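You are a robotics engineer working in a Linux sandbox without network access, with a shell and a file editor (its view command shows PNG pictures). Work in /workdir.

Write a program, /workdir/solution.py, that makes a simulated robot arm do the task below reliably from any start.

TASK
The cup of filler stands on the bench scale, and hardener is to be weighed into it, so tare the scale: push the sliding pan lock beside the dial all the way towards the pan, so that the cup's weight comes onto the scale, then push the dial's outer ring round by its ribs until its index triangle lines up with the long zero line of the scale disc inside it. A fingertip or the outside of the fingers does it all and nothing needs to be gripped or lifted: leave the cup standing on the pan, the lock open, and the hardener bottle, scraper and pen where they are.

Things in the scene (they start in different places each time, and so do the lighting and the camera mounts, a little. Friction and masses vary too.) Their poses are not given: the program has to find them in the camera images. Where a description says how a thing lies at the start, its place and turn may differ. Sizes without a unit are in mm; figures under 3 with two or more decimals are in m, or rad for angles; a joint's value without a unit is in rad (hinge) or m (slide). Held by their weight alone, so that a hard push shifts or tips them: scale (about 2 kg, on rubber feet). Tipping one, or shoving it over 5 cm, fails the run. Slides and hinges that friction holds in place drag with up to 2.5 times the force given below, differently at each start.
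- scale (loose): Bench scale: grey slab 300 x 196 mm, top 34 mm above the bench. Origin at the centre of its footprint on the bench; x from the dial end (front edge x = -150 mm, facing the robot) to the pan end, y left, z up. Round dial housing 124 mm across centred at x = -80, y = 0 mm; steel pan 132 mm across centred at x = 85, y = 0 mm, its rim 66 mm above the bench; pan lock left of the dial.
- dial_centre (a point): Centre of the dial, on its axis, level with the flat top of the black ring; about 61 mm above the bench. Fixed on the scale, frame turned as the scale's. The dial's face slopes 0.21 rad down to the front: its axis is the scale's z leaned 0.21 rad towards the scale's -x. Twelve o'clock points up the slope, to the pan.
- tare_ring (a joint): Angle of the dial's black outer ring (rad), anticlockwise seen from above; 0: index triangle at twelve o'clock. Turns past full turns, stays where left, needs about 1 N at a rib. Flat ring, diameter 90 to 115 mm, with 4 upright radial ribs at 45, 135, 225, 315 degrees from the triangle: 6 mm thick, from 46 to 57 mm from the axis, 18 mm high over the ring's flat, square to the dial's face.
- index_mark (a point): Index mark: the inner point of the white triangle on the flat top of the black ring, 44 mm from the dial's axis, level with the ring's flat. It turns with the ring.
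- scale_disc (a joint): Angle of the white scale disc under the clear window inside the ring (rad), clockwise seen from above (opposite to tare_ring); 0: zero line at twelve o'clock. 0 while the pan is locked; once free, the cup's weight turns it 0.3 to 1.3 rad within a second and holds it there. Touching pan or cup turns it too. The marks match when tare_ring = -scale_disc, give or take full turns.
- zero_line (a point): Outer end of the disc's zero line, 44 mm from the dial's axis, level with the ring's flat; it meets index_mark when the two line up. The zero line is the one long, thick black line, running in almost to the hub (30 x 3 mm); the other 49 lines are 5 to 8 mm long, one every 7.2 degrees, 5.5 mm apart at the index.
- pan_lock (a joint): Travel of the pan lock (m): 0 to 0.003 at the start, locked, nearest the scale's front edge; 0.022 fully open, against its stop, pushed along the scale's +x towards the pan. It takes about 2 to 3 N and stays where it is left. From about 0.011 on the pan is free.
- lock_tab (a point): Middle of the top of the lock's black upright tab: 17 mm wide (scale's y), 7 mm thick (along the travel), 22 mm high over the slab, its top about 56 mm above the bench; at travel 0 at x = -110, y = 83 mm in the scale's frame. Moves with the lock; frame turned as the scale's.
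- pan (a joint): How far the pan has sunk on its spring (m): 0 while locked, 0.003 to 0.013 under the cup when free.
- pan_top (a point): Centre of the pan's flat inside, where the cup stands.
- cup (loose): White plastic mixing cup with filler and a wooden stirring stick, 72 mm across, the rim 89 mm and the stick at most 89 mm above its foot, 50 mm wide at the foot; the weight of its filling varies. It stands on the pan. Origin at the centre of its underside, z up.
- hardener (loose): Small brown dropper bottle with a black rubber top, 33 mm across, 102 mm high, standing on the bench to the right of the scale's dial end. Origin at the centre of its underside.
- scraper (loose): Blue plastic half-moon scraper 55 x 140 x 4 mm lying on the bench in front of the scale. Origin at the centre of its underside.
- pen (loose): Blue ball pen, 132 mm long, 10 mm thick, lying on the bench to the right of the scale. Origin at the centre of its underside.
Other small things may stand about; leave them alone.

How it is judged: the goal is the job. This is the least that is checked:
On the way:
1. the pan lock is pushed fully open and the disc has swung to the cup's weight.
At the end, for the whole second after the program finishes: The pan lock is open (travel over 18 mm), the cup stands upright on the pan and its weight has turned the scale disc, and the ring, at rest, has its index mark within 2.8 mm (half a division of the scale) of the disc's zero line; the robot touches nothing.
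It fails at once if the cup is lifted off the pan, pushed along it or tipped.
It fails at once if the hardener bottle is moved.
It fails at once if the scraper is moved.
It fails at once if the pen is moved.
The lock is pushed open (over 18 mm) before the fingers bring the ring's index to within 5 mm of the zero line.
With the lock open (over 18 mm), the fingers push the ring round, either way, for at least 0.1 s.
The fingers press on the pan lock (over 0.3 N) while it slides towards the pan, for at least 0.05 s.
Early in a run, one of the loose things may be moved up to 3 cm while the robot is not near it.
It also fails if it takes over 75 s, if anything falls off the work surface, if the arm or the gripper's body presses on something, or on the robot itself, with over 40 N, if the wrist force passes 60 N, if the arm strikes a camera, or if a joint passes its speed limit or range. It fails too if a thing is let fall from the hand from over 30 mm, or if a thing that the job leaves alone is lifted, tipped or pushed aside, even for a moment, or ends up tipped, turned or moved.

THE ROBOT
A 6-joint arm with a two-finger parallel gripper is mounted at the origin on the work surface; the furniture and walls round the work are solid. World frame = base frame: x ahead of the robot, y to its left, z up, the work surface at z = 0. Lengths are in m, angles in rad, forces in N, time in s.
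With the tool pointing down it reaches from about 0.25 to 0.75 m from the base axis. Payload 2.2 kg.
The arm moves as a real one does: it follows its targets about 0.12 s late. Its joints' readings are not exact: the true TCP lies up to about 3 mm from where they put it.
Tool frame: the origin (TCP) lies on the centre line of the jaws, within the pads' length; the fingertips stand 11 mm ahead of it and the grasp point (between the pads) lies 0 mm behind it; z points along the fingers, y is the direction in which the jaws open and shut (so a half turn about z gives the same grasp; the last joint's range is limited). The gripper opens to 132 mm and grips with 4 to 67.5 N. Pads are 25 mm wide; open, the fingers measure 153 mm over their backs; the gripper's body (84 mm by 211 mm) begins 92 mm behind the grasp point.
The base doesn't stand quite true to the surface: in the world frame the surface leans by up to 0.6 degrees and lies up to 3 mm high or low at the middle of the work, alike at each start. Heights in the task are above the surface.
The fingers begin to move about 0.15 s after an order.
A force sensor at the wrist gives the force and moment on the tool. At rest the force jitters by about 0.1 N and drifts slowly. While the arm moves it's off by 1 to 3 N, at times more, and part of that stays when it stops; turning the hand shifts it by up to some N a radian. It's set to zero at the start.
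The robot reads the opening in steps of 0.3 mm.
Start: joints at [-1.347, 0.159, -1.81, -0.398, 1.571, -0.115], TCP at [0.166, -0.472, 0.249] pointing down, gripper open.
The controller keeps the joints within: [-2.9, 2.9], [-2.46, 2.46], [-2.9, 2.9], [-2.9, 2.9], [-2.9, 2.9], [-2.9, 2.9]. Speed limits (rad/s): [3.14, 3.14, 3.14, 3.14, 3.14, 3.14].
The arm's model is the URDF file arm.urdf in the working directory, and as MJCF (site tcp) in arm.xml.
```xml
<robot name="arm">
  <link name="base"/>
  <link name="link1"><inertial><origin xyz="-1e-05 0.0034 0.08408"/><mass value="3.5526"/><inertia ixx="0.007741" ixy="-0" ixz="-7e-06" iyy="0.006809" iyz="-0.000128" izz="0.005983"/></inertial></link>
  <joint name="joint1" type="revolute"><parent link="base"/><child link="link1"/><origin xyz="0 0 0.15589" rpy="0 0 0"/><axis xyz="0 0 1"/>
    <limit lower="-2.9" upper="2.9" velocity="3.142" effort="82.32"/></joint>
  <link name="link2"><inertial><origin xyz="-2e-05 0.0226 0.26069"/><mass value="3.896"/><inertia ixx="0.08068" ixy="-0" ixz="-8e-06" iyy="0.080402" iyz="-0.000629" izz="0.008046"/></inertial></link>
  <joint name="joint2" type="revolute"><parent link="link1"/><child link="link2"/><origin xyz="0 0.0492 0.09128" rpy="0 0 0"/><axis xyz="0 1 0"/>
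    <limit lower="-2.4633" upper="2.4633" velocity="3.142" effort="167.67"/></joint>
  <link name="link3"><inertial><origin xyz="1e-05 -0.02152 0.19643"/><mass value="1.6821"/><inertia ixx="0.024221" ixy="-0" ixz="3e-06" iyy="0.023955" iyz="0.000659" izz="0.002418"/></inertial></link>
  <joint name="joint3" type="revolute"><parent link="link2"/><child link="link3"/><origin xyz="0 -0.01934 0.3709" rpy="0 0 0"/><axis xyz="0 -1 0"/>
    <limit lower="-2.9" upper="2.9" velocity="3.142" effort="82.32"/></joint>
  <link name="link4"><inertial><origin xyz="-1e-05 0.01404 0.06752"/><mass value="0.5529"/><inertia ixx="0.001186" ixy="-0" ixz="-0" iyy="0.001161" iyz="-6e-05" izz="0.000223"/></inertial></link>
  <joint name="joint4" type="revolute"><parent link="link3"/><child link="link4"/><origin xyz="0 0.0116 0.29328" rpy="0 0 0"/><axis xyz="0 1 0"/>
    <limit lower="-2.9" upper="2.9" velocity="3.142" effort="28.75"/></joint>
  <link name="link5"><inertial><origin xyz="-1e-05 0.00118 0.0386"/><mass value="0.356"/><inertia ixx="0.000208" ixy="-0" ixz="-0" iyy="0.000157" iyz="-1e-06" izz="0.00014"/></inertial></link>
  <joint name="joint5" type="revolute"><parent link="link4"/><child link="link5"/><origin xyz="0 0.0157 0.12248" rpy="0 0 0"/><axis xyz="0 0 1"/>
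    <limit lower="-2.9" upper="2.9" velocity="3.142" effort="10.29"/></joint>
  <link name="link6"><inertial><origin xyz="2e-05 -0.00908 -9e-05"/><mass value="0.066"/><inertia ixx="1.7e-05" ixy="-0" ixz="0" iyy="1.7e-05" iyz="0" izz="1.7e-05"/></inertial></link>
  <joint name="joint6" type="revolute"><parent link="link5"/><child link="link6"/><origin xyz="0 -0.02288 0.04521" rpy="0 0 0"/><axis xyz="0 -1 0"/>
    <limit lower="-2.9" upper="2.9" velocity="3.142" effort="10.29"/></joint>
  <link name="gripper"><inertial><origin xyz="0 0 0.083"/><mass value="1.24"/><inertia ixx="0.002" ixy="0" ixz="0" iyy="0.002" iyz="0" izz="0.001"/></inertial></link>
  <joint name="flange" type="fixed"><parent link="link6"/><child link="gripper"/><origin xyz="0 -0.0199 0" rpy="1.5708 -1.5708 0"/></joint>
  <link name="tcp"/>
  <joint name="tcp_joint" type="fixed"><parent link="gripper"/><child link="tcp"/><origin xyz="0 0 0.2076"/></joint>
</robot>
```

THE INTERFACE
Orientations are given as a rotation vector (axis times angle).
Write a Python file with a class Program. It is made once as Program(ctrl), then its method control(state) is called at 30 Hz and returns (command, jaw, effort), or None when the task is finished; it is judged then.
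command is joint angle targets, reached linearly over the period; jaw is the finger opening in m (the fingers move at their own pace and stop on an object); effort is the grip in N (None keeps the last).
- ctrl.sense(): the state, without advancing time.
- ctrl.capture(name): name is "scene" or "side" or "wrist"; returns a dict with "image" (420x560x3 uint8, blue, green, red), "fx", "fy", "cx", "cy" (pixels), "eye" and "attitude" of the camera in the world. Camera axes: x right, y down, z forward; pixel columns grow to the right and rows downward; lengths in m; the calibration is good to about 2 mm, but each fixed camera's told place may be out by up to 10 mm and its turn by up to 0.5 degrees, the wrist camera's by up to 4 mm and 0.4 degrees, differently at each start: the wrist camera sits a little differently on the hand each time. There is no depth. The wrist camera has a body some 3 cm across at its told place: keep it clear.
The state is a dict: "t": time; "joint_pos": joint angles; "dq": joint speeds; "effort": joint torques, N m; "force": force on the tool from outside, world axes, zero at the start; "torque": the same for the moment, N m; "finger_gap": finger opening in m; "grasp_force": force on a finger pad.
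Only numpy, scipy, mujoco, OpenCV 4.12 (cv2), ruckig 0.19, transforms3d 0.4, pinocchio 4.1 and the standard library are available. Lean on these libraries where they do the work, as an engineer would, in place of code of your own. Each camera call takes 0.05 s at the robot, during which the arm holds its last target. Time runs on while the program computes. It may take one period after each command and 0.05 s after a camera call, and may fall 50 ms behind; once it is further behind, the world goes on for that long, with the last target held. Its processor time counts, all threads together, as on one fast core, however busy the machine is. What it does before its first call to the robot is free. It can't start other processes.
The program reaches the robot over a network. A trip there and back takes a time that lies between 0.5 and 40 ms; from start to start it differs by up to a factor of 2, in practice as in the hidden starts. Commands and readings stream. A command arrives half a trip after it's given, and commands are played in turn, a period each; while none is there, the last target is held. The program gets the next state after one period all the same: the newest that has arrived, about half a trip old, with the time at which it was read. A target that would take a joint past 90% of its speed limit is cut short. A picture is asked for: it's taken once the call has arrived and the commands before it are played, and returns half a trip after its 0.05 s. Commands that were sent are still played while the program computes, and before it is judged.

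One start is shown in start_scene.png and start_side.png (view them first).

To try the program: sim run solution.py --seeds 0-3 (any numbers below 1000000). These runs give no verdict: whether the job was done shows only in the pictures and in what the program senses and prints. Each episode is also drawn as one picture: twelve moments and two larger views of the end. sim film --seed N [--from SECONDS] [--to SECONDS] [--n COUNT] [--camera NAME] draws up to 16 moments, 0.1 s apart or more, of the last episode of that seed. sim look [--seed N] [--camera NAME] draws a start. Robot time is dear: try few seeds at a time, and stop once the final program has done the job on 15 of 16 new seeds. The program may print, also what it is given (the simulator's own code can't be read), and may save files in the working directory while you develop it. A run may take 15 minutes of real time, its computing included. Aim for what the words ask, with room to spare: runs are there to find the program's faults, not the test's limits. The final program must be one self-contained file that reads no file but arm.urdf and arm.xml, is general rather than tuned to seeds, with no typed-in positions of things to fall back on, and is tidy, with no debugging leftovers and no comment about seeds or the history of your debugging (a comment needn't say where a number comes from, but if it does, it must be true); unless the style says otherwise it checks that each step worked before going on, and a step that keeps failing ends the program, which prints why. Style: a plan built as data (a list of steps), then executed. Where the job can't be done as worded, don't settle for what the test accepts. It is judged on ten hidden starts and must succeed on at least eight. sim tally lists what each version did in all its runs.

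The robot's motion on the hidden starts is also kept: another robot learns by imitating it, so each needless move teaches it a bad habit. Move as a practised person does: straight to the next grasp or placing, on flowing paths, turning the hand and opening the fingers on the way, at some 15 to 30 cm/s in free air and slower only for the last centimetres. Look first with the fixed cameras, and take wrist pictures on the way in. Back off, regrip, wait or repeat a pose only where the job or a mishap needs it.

```bash
cd /workdir; ls -la; cat arm.xml; sim --help; nproc
```

View /workdir/start_scene.png

View /workdir/start_side.png

```text
total 648
drwxr-xr-x  3 agent agent   4096 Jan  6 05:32 .
drwxr-xr-x 23 root  root    4096 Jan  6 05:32 ..
-rw-r--r--  1 agent agent   3021 Jan  1  1970 arm.urdf
-rw-r--r--  1 agent agent   2059 Jan  1  1970 arm.xml
drwxr-xr-x  2 agent agent   4096 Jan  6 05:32 pics
-rw-r--r--  1 agent agent 268773 Jan  1  1970 start_scene.png
-rw-r--r--  1 agent agent 371913 Jan  1  1970 start_side.png
<mujoco model="arm">
  <compiler angle="radian" eulerseq="XYZ"/>
  <worldbody>
    <body name="link1" pos="0 0 0.15589" euler="0 0 0">
      <joint name="joint1" axis="0 0 1" range="-2.9 2.9" armature="1.7"/>
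      <inertial pos="-1e-05 0.0034 0.08408" mass="3.5526" fullinertia="0.007741 0.006809 0.005983 -0 -7e-06 -0.000128"/>
      <body name="link2" pos="0 0.0492 0.09128" euler="0 0 0">
        <joint name="joint2" axis="0 1 0" range="-2.4633 2.4633" armature="4.17"/>
        <inertial pos="-2e-05 0.0226 0.26069" mass="3.896" fullinertia="0.08068 0.080402 0.008046 -0 -8e-06 -0.000629"/>
        <body name="link3" pos="0 -0.01934 0.3709" euler="0 0 0">
          <joint name="joint3" axis="0 -1 0" range="-2.9 2.9" armature="1.51"/>
          <inertial pos="1e-05 -0.02152 0.19643" mass="1.6821" fullinertia="0.024221 0.023955 0.002418 -0 3e-06 0.000659"/>
          <body name="link4" pos="0 0.0116 0.29328" euler="0 0 0">
            <joint name="joint4" axis="0 1 0" range="-2.9 2.9" armature="0.213"/>
            <inertial pos="-1e-05 0.01404 0.06752" mass="0.5529" fullinertia="0.001186 0.001161 0.000223 -0 -0 -6e-05"/>
            <body name="link5" pos="0 0.0157 0.12248" euler="0 0 0">
              <joint name="joint5" axis="0 0 1" range="-2.9 2.9" armature="0.0499"/>
              <inertial pos="-1e-05 0.00118 0.0386" mass="0.356" fullinertia="0.000208 0.000157 0.00014 -0 -0 -1e-06"/>
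              <body name="link6" pos="0 -0.02288 0.04521" euler="0 0 0">
                <joint name="joint6" axis="0 -1 0" range="-2.9 2.9" armature="0.04"/>
                <inertial pos="2e-05 -0.00908 -9e-05" mass="0.066" fullinertia="1.7e-05 1.7e-05 1.7e-05 -0 0 0"/>
                <body name="gripper" pos="0 -0.0199 0" euler="1.5708 -1.5708 0">
                  <inertial pos="0 0 0.083" mass="1.24" diaginertia="0.002 0.002 0.001"/>
                  <site name="tcp" pos="0 0 0.2076"/>
                </body>
              </body>
            </body>
          </body>
        </body>
      </body>
    </body>
  </worldbody>
</mujoco>usage: sim [-h] {run,look,film,tally} ...

positional arguments:
  {run,look,film,tally}

options:
  -h, --help            show this help message and exit
4
```

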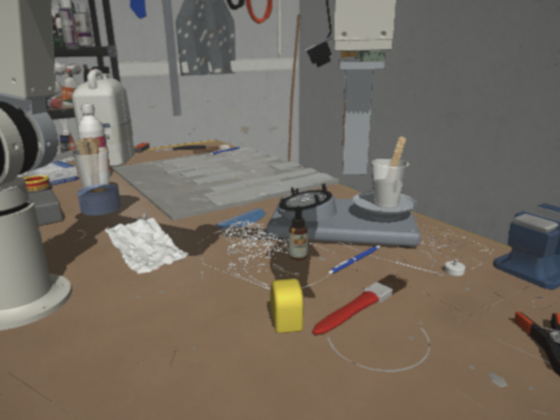

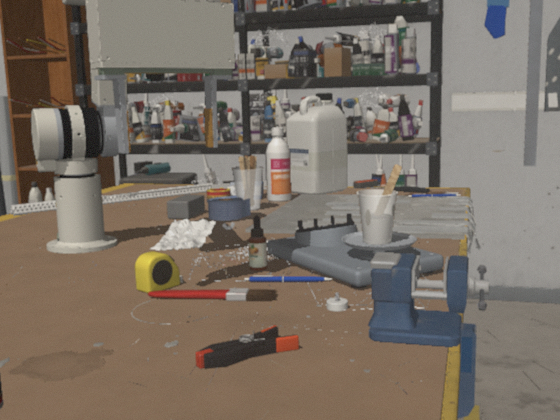

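```bash
cd /workdir; for c in run look film tally; do sim $c --help; done; ls pics; sim look --seed 1 --camera wrist; sim look --seed 1; python -V
```

```text
usage: sim run [-h] [--seeds SEEDS] [--film] program

positional arguments:
  program

options:
  -h, --help     show this help message and exit
  --seeds SEEDS
  --film
usage: sim look [-h] [--seed SEED] [--camera CAMERA]

options:
  -h, --help       show this help message and exit
  --seed SEED
  --camera CAMERA
usage: sim film [-h] [--seed SEED] [--from START] [--to STOP] [--n N]
                [--camera CAMERA]

options:
  -h, --help       show this help message and exit
  --seed SEED
  --from START
  --to STOP
  --n N
  --camera CAMERA
usage: sim tally [-h] [program]

positional arguments:
  program

options:
  -h, --help  show this help message and exit
picture: /workdir/pics/look_1.png
picture: /workdir/pics/look_2.png
Python 3.13.15
```

View /workdir/pics/look_1.png

View /workdir/pics/look_2.png

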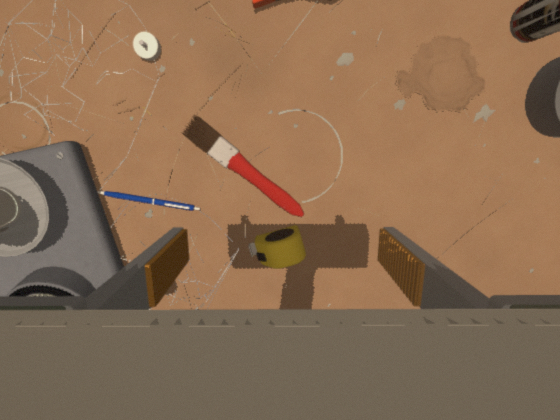

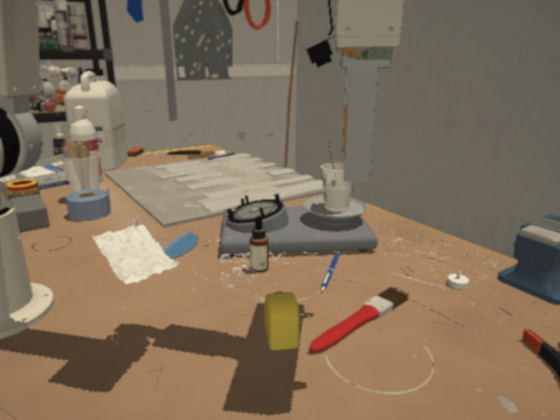

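```bash
cd /workdir; mkdir -p dev data; cat > dev/probe0.py <<'E'
import numpy as np, pickle, os, time
class Program:
    def __init__(s, ctrl):
        s.c=ctrl
    def control(s, st):
        d={n:s.c.capture(n) for n in ("scene","side","wrist")}
        d['st']=st
        print(st)
        for n in ("scene","side","wrist"): print(n,{k:v for k,v in d[n].items() if k!='image'})
        i=len([f for f in os.listdir('/workdir/data') if f.startswith('p0_')])
        pickle.dump(d,open(f'/workdir/data/p0_{time.time_ns()}.pkl','wb'))
        return None
E
sim run dev/probe0.py --seeds 0-7; ls data pics
```

```text
seed 0: ran (1.47 s)
  peaks (forces smoothed over 0.04 s; joint_speed as a share of its limit): {'wrist_N': 0.02, 'joint_speed': 0.0}
  printed:
    {'t': 0.0, 'joint_pos': array([-1.34659027,  0.15945984, -1.81064546, -0.39713249,  1.5708058 ,
           -0.11460409]), 'dq': array([ 3.15184265e-04, -1.73019297e-04, -1.41513395e-03, -5.56489507e-04,
           -5.60971383e-04,  1.35529688e-05]), 'effort': array([-1.13568658e-01, -2.28414527e+01,  1.17911407e+01, -3.02961316e+00,
           -1.85342042e-02,  1.54102581e-02]), 'force': array([0., 0., 0.]), 'torque': array([-4.15078871e-05, -5.84029232e-04,  3.53285356e-04]), 'grasp_force': 0.0, 'finger_gap': 0.132354}
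    scene {'fx': 425.1369302815134, 'fy': 425.1369302815134, 'cx': 274.21728552367034, 'cy': 208.5655836312202, 'eye': array([-0.30839044, -0.63155012,  0.3440187 ]), 'attitude': array([-1.66125145,  1.05142391, -0.71207952])}
    side {'fx': 658.9116521780182, 'fy': 658.9116521780182, 'cx': 288.09120384246415, 'cy': 217.9604881249872, 'eye': array([ 0.05994085, -1.50873137,  0.29745382]), 'attitude': array([-1.72581977,  0.2469267 , -0.18214136])}
    wrist {'fx': 299.8984327058986, 'fy': 299.8984327058986, 'cx': 279.2739717618114, 'cy': 205.30109961832082, 'eye': array([ 0.19359215, -0.53674294,  0.43539031]), 'attitude': array([ 0.51691689, -3.03833836, -0.35381969])}
seed 1: ran (1.46 s)
  peaks (forces smoothed over 0.04 s; joint_speed as a share of its limit): {'wrist_N': 0.02, 'joint_speed': 0.0}
  printed:
    {'t': 0.0, 'joint_pos': array([-1.3465883 ,  0.15946165, -1.81064821, -0.39713445,  1.57080636,
           -0.11459888]), 'dq': array([-0.00020487,  0.00019358, -0.00130421, -0.00027479,  0.00088619,
            0.00066975]), 'effort': array([ -0.10516016, -22.89229879,  11.8103318 ,  -3.02385478,
             0.0243136 ,   0.03600877]), 'force': array([0., 0., 0.]), 'torque': array([0.00676923, 0.00451256, 0.00255072]), 'grasp_force': 0.0, 'finger_gap': 0.132354}
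    scene {'fx': 425.1369302815134, 'fy': 425.1369302815134, 'cx': 274.21728552367034, 'cy': 208.5655836312202, 'eye': array([-0.29047943, -0.61199508,  0.34304884]), 'attitude': array([-1.67996286,  1.02650318, -0.73080111])}
    side {'fx': 658.9116521780182, 'fy': 658.9116521780182, 'cx': 288.09120384246415, 'cy': 217.9604881249872, 'eye': array([ 0.07742417, -1.50419591,  0.32130066]), 'attitude': array([-1.76376329,  0.23237737, -0.1835186 ])}
    wrist {'fx': 299.8984327058986, 'fy': 299.8984327058986, 'cx': 279.2739717618114, 'cy': 205.30109961832082, 'eye': array([ 0.19359465, -0.53674242,  0.43538613]), 'attitude': array([ 0.51691689, -3.03833836, -0.35381969])}
seed 2: ran (1.46 s)
  peaks (forces smoothed over 0.04 s; joint_speed as a share of its limit): {'wrist_N': 0.02, 'joint_speed': 0.0}
  printed:
    {'t': 0.0, 'joint_pos': array([-1.34658565,  0.15946171, -1.81064694, -0.39713268,  1.57080422,
           -0.1145973 ]), 'dq': array([-2.98655641e-04, -2.75954550e-04, -1.83778724e-04,  2.78448115e-05,
            5.21784858e-04, -5.39429894e-04]), 'effort': array([-1.13429362e-01, -2.29264781e+01,  1.17896254e+01, -3.03038616e+00,
           -1.50158243e-02, -2.80306850e-02]), 'force': array([0., 0., 0.]), 'torque': array([-0.00010392,  0.00098342,  0.00074159]), 'grasp_force': 0.0, 'finger_gap': 0.132354}
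    scene {'fx': 425.1369302815134, 'fy': 425.1369302815134, 'cx': 274.21728552367034, 'cy': 208.5655836312202, 'eye': array([-0.31437796, -0.62863498,  0.34859707]), 'attitude': array([-1.68980177,  1.03143986, -0.73336468])}
    side {'fx': 658.9116521780182, 'fy': 658.9116521780182, 'cx': 288.09120384246415, 'cy': 217.9604881249872, 'eye': array([ 0.08364689, -1.50677727,  0.3171458 ]), 'attitude': array([-1.72756836,  0.22930543, -0.18221617])}
    wrist {'fx': 299.8984327058986, 'fy': 299.8984327058986, 'cx': 279.2739717618114, 'cy': 205.30109961832082, 'eye': array([ 0.19359292, -0.53674656,  0.43538423]), 'attitude': array([ 0.51691689, -3.03833836, -0.35381969])}
seed 3: ran (1.46 s)
  peaks (forces smoothed over 0.04 s; joint_speed as a share of its limit): {'wrist_N': 0.02, 'joint_speed': 0.0}
  printed:
    {'t': 0.0, 'joint_pos': array([-1.34658756,  0.15946136, -1.81064891, -0.3971329 ,  1.57080901,
           -0.11459992]), 'dq': array([-4.22506090e-04,  4.36766750e-04, -5.79714227e-04,  1.77547203e-04,
           -8.24691532e-05, -3.62823215e-04]), 'effort': array([-1.45882723e-01, -2.29839028e+01,  1.17808899e+01, -2.98688445e+00,
            3.28166935e-03, -5.66031172e-03]), 'force': array([0., 0., 0.]), 'torque': array([-0.00532904,  0.00083467,  0.00406246]), 'grasp_force': 0.0, 'finger_gap': 0.132354}
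    scene {'fx': 425.1369302815134, 'fy': 425.1369302815134, 'cx': 274.21728552367034, 'cy': 208.5655836312202, 'eye': array([-0.30356431, -0.6160633 ,  0.35326798]), 'attitude': array([-1.70911856,  0.98139848, -0.74008893])}
    side {'fx': 658.9116521780182, 'fy': 658.9116521780182, 'cx': 288.09120384246415, 'cy': 217.9604881249872, 'eye': array([ 0.05931603, -1.50744331,  0.31432405]), 'attitude': array([-1.75862994,  0.2067366 , -0.22740302])}
    wrist {'fx': 299.8984327058986, 'fy': 299.8984327058986, 'cx': 279.2739717618114, 'cy': 205.30109961832082, 'eye': array([ 0.1935923, -0.536745 ,  0.4353874]), 'attitude': array([ 0.51691689, -3.03833836, -0.35381969])}
seed 4: ran (1.46 s)
  peaks (forces smoothed over 0.04 s; joint_speed as a share of its limit): {'wrist_N': 0.02, 'joint_speed': 0.0}
  printed:
    {'t': 0.0, 'joint_pos': array([-1.34658784,  0.15946173, -1.8106475 , -0.39713132,  1.57080677,
           -0.11460006]), 'dq': array([-0.00014308,  0.0002391 , -0.00087593, -0.00057918, -0.00028101,
            0.00019244]), 'effort': array([-1.20191576e-01, -2.29565633e+01,  1.17807162e+01, -3.01500947e+00,
           -4.96927684e-02, -2.13182947e-02]), 'force': array([0., 0., 0.]), 'torque': array([ 0.00094533, -0.00176808,  0.00827376]), 'grasp_force': 0.0, 'finger_gap': 0.132354}
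    scene {'fx': 425.1369302815134, 'fy': 425.1369302815134, 'cx': 274.21728552367034, 'cy': 208.5655836312202, 'eye': array([-0.29763584, -0.60649141,  0.36822968]), 'attitude': array([-1.71256362,  1.05177558, -0.73158261])}
    side {'fx': 658.9116521780182, 'fy': 658.9116521780182, 'cx': 288.09120384246415, 'cy': 217.9604881249872, 'eye': array([ 0.06625094, -1.50430378,  0.32187523]), 'attitude': array([-1.74263429,  0.21520786, -0.22025672])}
    wrist {'fx': 299.8984327058986, 'fy': 299.8984327058986, 'cx': 279.2739717618114, 'cy': 205.30109961832082, 'eye': array([ 0.19359634, -0.5367403 ,  0.43538557]), 'attitude': array([ 0.51691689, -3.03833836, -0.35381969])}
seed 5: ran (1.46 s)
  peaks (forces smoothed over 0.04 s; joint_speed as a share of its limit): {'wrist_N': 0.02, 'joint_speed': 0.0}
  printed:
    {'t': 0.0, 'joint_pos': array([-1.34658741,  0.15945964, -1.81064801, -0.3971359 ,  1.57080714,
           -0.11460253]), 'dq': array([ 1.43470493e-04,  8.54705997e-04, -1.02865860e-03, -9.14721461e-04,
            2.97878286e-04,  1.72858532e-06]), 'effort': array([-1.16356173e-01, -2.30276297e+01,  1.17418787e+01, -2.99713776e+00,
           -6.00997719e-02,  1.79524086e-02]), 'force': array([0., 0., 0.]), 'torque': array([-0.00796259, -0.00280053, -0.00067932]), 'grasp_force': 0.0, 'finger_gap': 0.132354}
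    scene {'fx': 425.1369302815134, 'fy': 425.1369302815134, 'cx': 274.21728552367034, 'cy': 208.5655836312202, 'eye': array([-0.29957595, -0.60136125,  0.34375084]), 'attitude': array([-1.64719912,  1.02833289, -0.74570218])}
    side {'fx': 658.9116521780182, 'fy': 658.9116521780182, 'cx': 288.09120384246415, 'cy': 217.9604881249872, 'eye': array([ 0.08628454, -1.51476186,  0.30946051]), 'attitude': array([-1.7345292 ,  0.215864  , -0.16367432])}
    wrist {'fx': 299.8984327058986, 'fy': 299.8984327058986, 'cx': 279.2739717618114, 'cy': 205.30109961832082, 'eye': array([ 0.19359117, -0.53674729,  0.43538671]), 'attitude': array([ 0.51691689, -3.03833836, -0.35381969])}
seed 6: ran (1.47 s)
  peaks (forces smoothed over 0.04 s; joint_speed as a share of its limit): {'wrist_N': 0.02, 'joint_speed': 0.0}
  printed:
    {'t': 0.0, 'joint_pos': array([-1.34659045,  0.15945932, -1.81064808, -0.39713374,  1.57080356,
           -0.11459764]), 'dq': array([-0.00046744,  0.00070941, -0.00060661, -0.00063856, -0.00017483,
            0.00024855]), 'effort': array([-1.32248906e-01, -2.29606559e+01,  1.17870599e+01, -2.97867244e+00,
            2.20932540e-02,  1.72388593e-02]), 'force': array([0., 0., 0.]), 'torque': array([ 0.00098487, -0.00532869,  0.00367433]), 'grasp_force': 0.0, 'finger_gap': 0.132354}
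    scene {'fx': 425.1369302815134, 'fy': 425.1369302815134, 'cx': 274.21728552367034, 'cy': 208.5655836312202, 'eye': array([-0.28994321, -0.60035098,  0.36901691]), 'attitude': array([-1.67385614,  1.04628836, -0.72234398])}
    side {'fx': 658.9116521780182, 'fy': 658.9116521780182, 'cx': 288.09120384246415, 'cy': 217.9604881249872, 'eye': array([ 0.06090476, -1.51008456,  0.32483109]), 'attitude': array([-1.75050033,  0.21785046, -0.20489735])}
    wrist {'fx': 299.8984327058986, 'fy': 299.8984327058986, 'cx': 279.2739717618114, 'cy': 205.30109961832082, 'eye': array([ 0.19359416, -0.53674309,  0.43538622]), 'attitude': array([ 0.51691689, -3.03833836, -0.35381969])}
seed 7: ran (1.47 s)
  peaks (forces smoothed over 0.04 s; joint_speed as a share of its limit): {'wrist_N': 0.02, 'joint_speed': 0.0}
  printed:
    {'t': 0.0, 'joint_pos': array([-1.34658973,  0.1594618 , -1.8106485 , -0.39713666,  1.57080679,
           -0.11460189]), 'dq': array([-3.60772181e-04,  8.94224614e-05, -6.22280287e-04, -1.75767090e-04,
            6.89686431e-04, -4.21158369e-04]), 'effort': array([ -0.12119841, -22.91693865,  11.75563155,  -2.94169369,
            -0.04472675,  -0.05402367]), 'force': array([0., 0., 0.]), 'torque': array([ 0.00627946, -0.00218875, -0.00579785]), 'grasp_force': 0.0, 'finger_gap': 0.132354}
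    scene {'fx': 425.1369302815134, 'fy': 425.1369302815134, 'cx': 274.21728552367034, 'cy': 208.5655836312202, 'eye': array([-0.32334144, -0.62156962,  0.33834044]), 'attitude': array([-1.63110934,  1.041611  , -0.7555723 ])}
    side {'fx': 658.9116521780182, 'fy': 658.9116521780182, 'cx': 288.09120384246415, 'cy': 217.9604881249872, 'eye': array([ 0.06079078, -1.52551337,  0.29413061]), 'attitude': array([-1.72501259,  0.19686106, -0.21078876])}
    wrist {'fx': 299.8984327058986, 'fy': 299.8984327058986, 'cx': 279.2739717618114, 'cy': 205.30109961832082, 'eye': array([ 0.19359867, -0.53674067,  0.43538062]), 'attitude': array([ 0.51691689, -3.03833836, -0.35381969])}
8 run
data:
p0_1799213572955255052.pkl
p0_1799213573969476017.pkl
p0_1799213574116469043.pkl
p0_1799213574132648344.pkl
p0_1799213577744686328.pkl
p0_1799213578324586962.pkl
p0_1799213578487786849.pkl
p0_1799213578584555878.pkl

pics:
look_1.png
look_2.png
```

```bash
cd /workdir; cat > dev/mont.py <<'E'
import pickle,glob,cv2,numpy as np
D=[pickle.load(open(f,'rb')) for f in sorted(glob.glob('data/p0_*'))]
for n,(x0,x1,y0,y1) in dict(scene=(180,460,120,300),side=(220,500,140,320),wrist=(0,560,0,360)).items():
    ims=[cv2.resize(d[n]['image'][y0:y1,x0:x1],(560,360),interpolation=cv2.INTER_CUBIC) for d in D]
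    ims+= [ims[0]*0]
    cv2.imwrite(f'pics/m_{n}.png',np.vstack([np.hstack(ims[i:i+3]) for i in (0,3,6)]))
import mujoco
from scipy.spatial.transform import Rotation as R
m=mujoco.MjModel.from_xml_path('arm.xml');d=mujoco.MjData(m);d.qpos[:]=D[0]['st']['joint_pos'];mujoco.mj_kinematics(m,d)
Rt=d.site_xmat[0].reshape(3,3);p=d.site_xpos[0];print(p,Rt.round(3))
w=D[0]['wrist'];print(Rt.T@(w['eye']-p),(Rt.T@R.from_rotvec(w['attitude']).as_matrix()).round(4))
E
python dev/mont.py
```

View /workdir/pics/m_scene.png

View /workdir/pics/m_side.png

View /workdir/pics/m_wrist.png

```text
[ 0.16606478 -0.47111489  0.24859639] [[ 0.332 -0.943 -0.   ]
 [-0.943 -0.332  0.002]
 [-0.002 -0.    -1.   ]]
[ 0.07064228 -0.00420212 -0.18694192] [[-1.700e-03 -9.737e-01 -2.278e-01]
 [ 1.000e+00 -1.800e-03  4.000e-04]
 [-8.000e-04 -2.278e-01  9.737e-01]]
```

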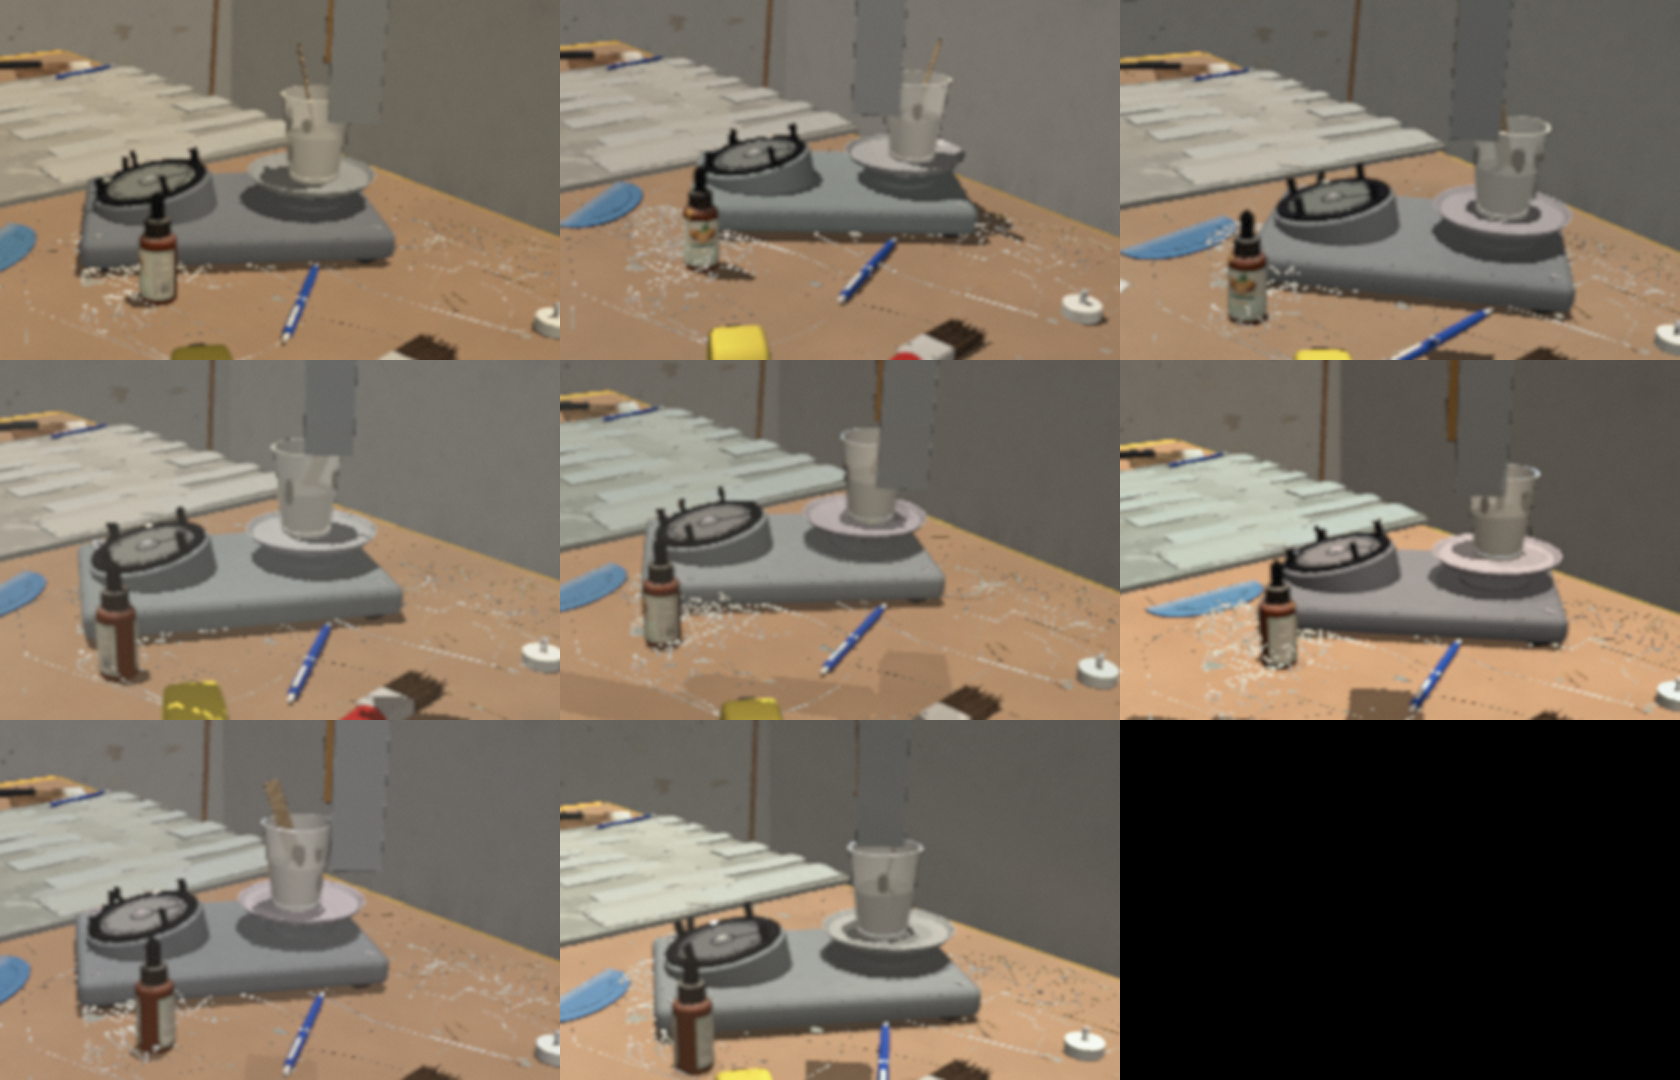

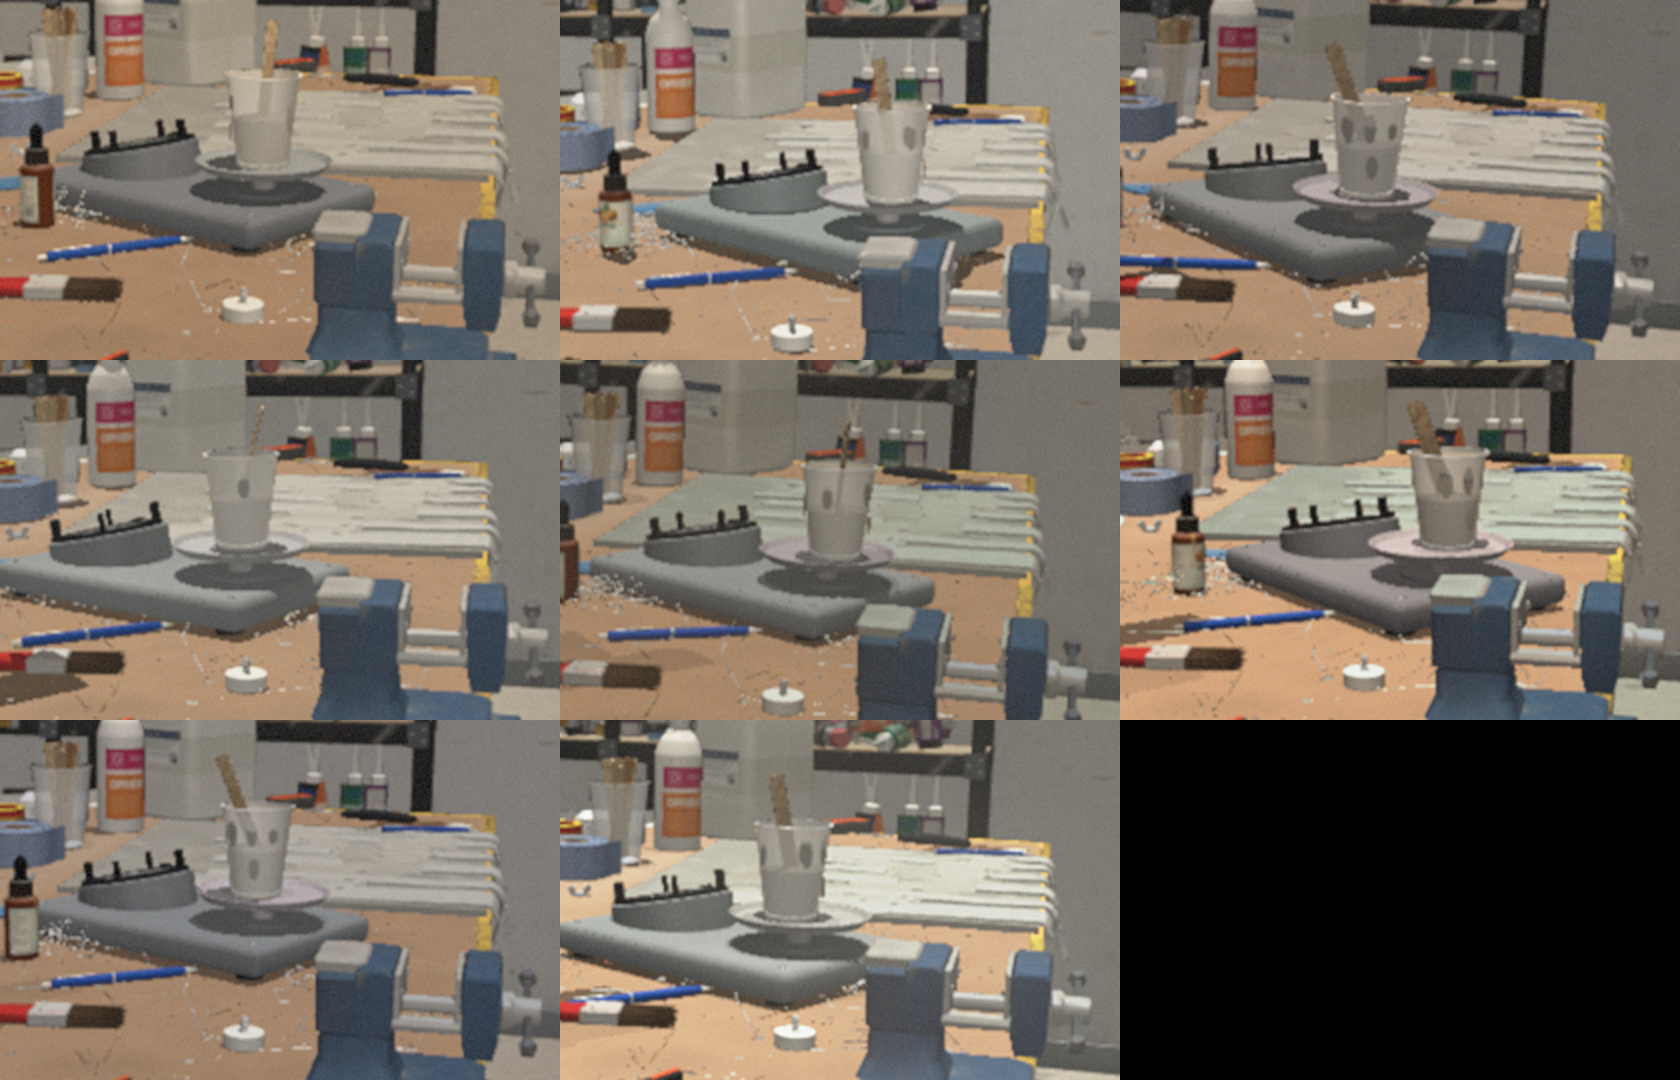

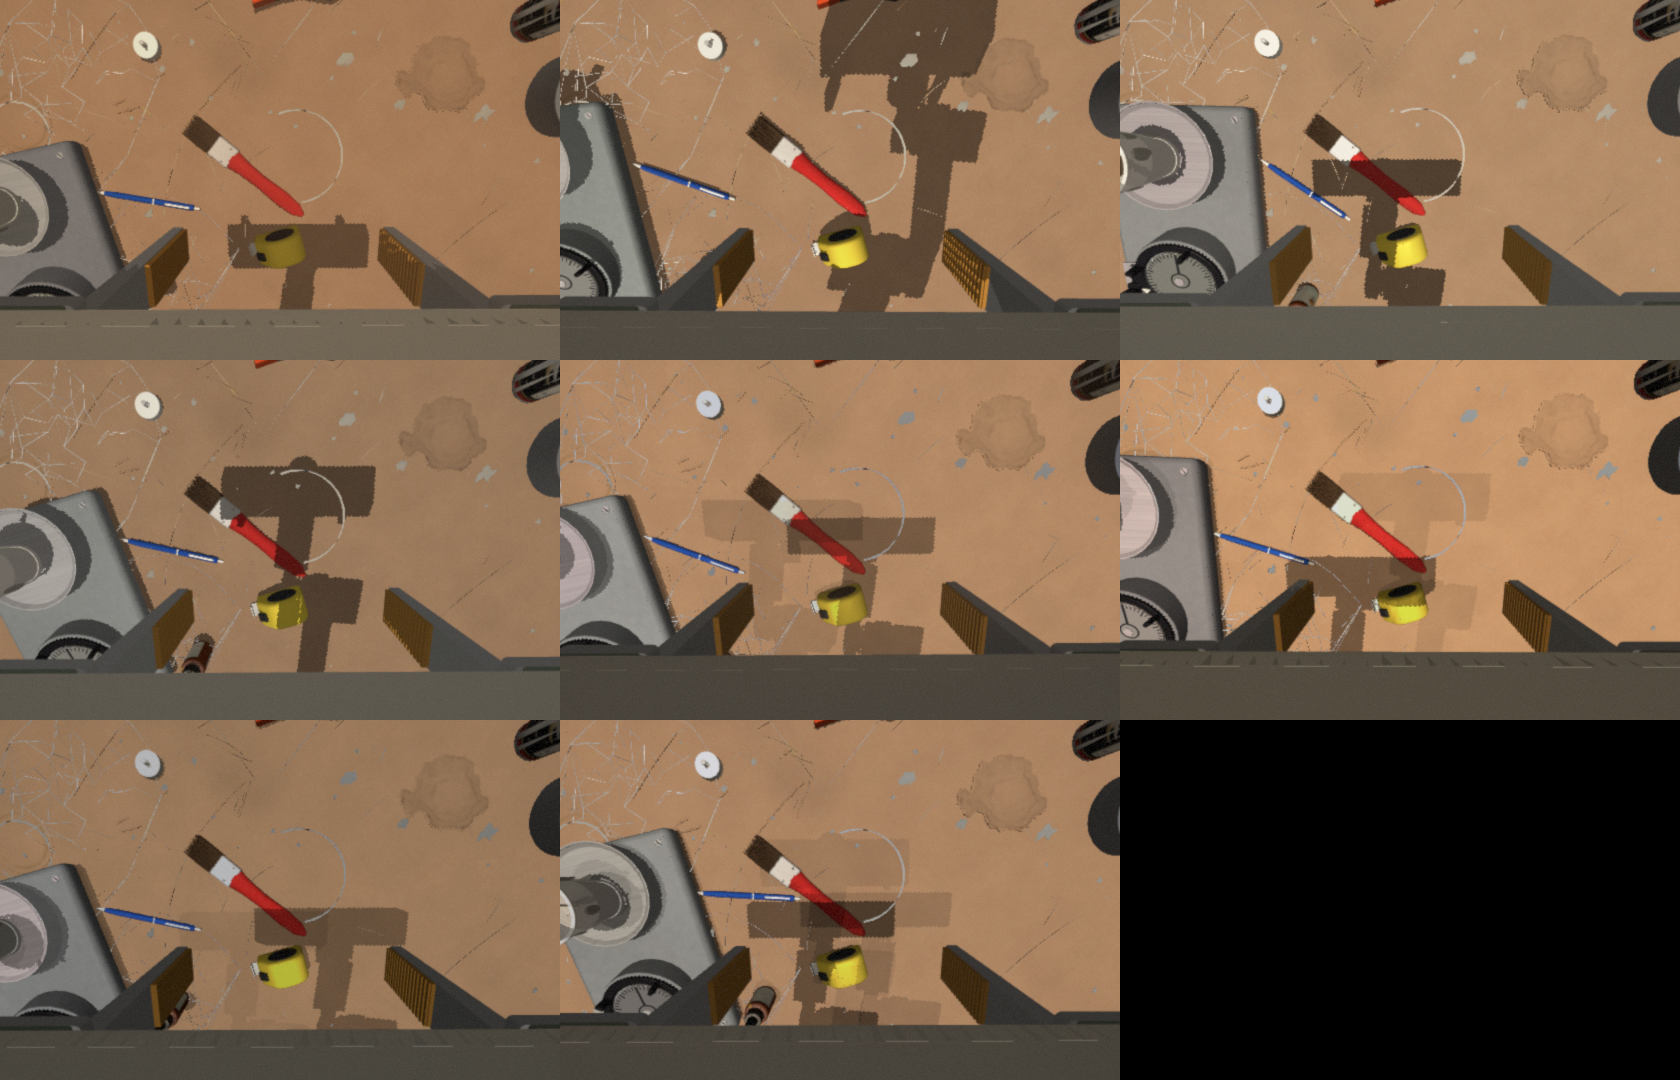

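```bash
cd /workdir; cat > dev/t1.py <<'E'
import pickle,glob,cv2,numpy as np
from scipy.spatial.transform import Rotation as R
D=[pickle.load(open(f,'rb')) for f in sorted(glob.glob('data/p0_*'))]
def back(c,u,v,z):
    d=R.from_rotvec(c['attitude']).apply([(u-c['cx'])/c['fx'],(v-c['cy'])/c['fy'],1]);return c['eye']+d*(z-c['eye'][2])/d[2]
dial=[(150,180),(755,155),(1333,198),(148,542),(712,520),(1340,552),(143,912),(724,938)]
pan=[(312,178),(912,158),(1502,212),(310,533),(868,518),(1498,556),(300,905),(886,932)]
for i,d in enumerate(D):
    f=lambda p,z:back(d['scene'],180+(p[0]%560)/2,120+(p[1]%360)/2,z)
    a,b=f(dial[i],.061),f(pan[i],.062);print(d['scene']['eye'].round(3),a.round(3),b.round(3),np.arctan2(*(b-a)[1::-1]).round(2),np.arctan2(a[1],a[0]).round(2))
E
python dev/t1.py
```

```text
[-0.29  -0.612  0.343] [ 0.419 -0.201  0.061] [ 0.496 -0.347  0.062] -1.08 -0.45
[-0.314 -0.629  0.349] [ 0.483 -0.229  0.061] [ 0.549 -0.387  0.062] -1.17 -0.44
[-0.304 -0.616  0.353] [ 0.407 -0.259  0.061] [ 0.461 -0.415  0.062] -1.24 -0.57
[-0.308 -0.632  0.344] [ 0.399 -0.221  0.061] [ 0.483 -0.365  0.062] -1.04 -0.51
[-0.298 -0.606  0.368] [ 0.447 -0.192  0.061] [ 0.528 -0.338  0.062] -1.07 -0.41
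[-0.3   -0.601  0.344] [ 0.481 -0.247  0.061] [ 0.535 -0.403  0.062] -1.24 -0.47
[-0.29  -0.6    0.369] [ 0.437 -0.176  0.061] [ 0.522 -0.32   0.062] -1.04 -0.38
[-0.323 -0.622  0.338] [ 0.371 -0.26   0.061] [ 0.447 -0.4    0.062] -1.07 -0.61
```

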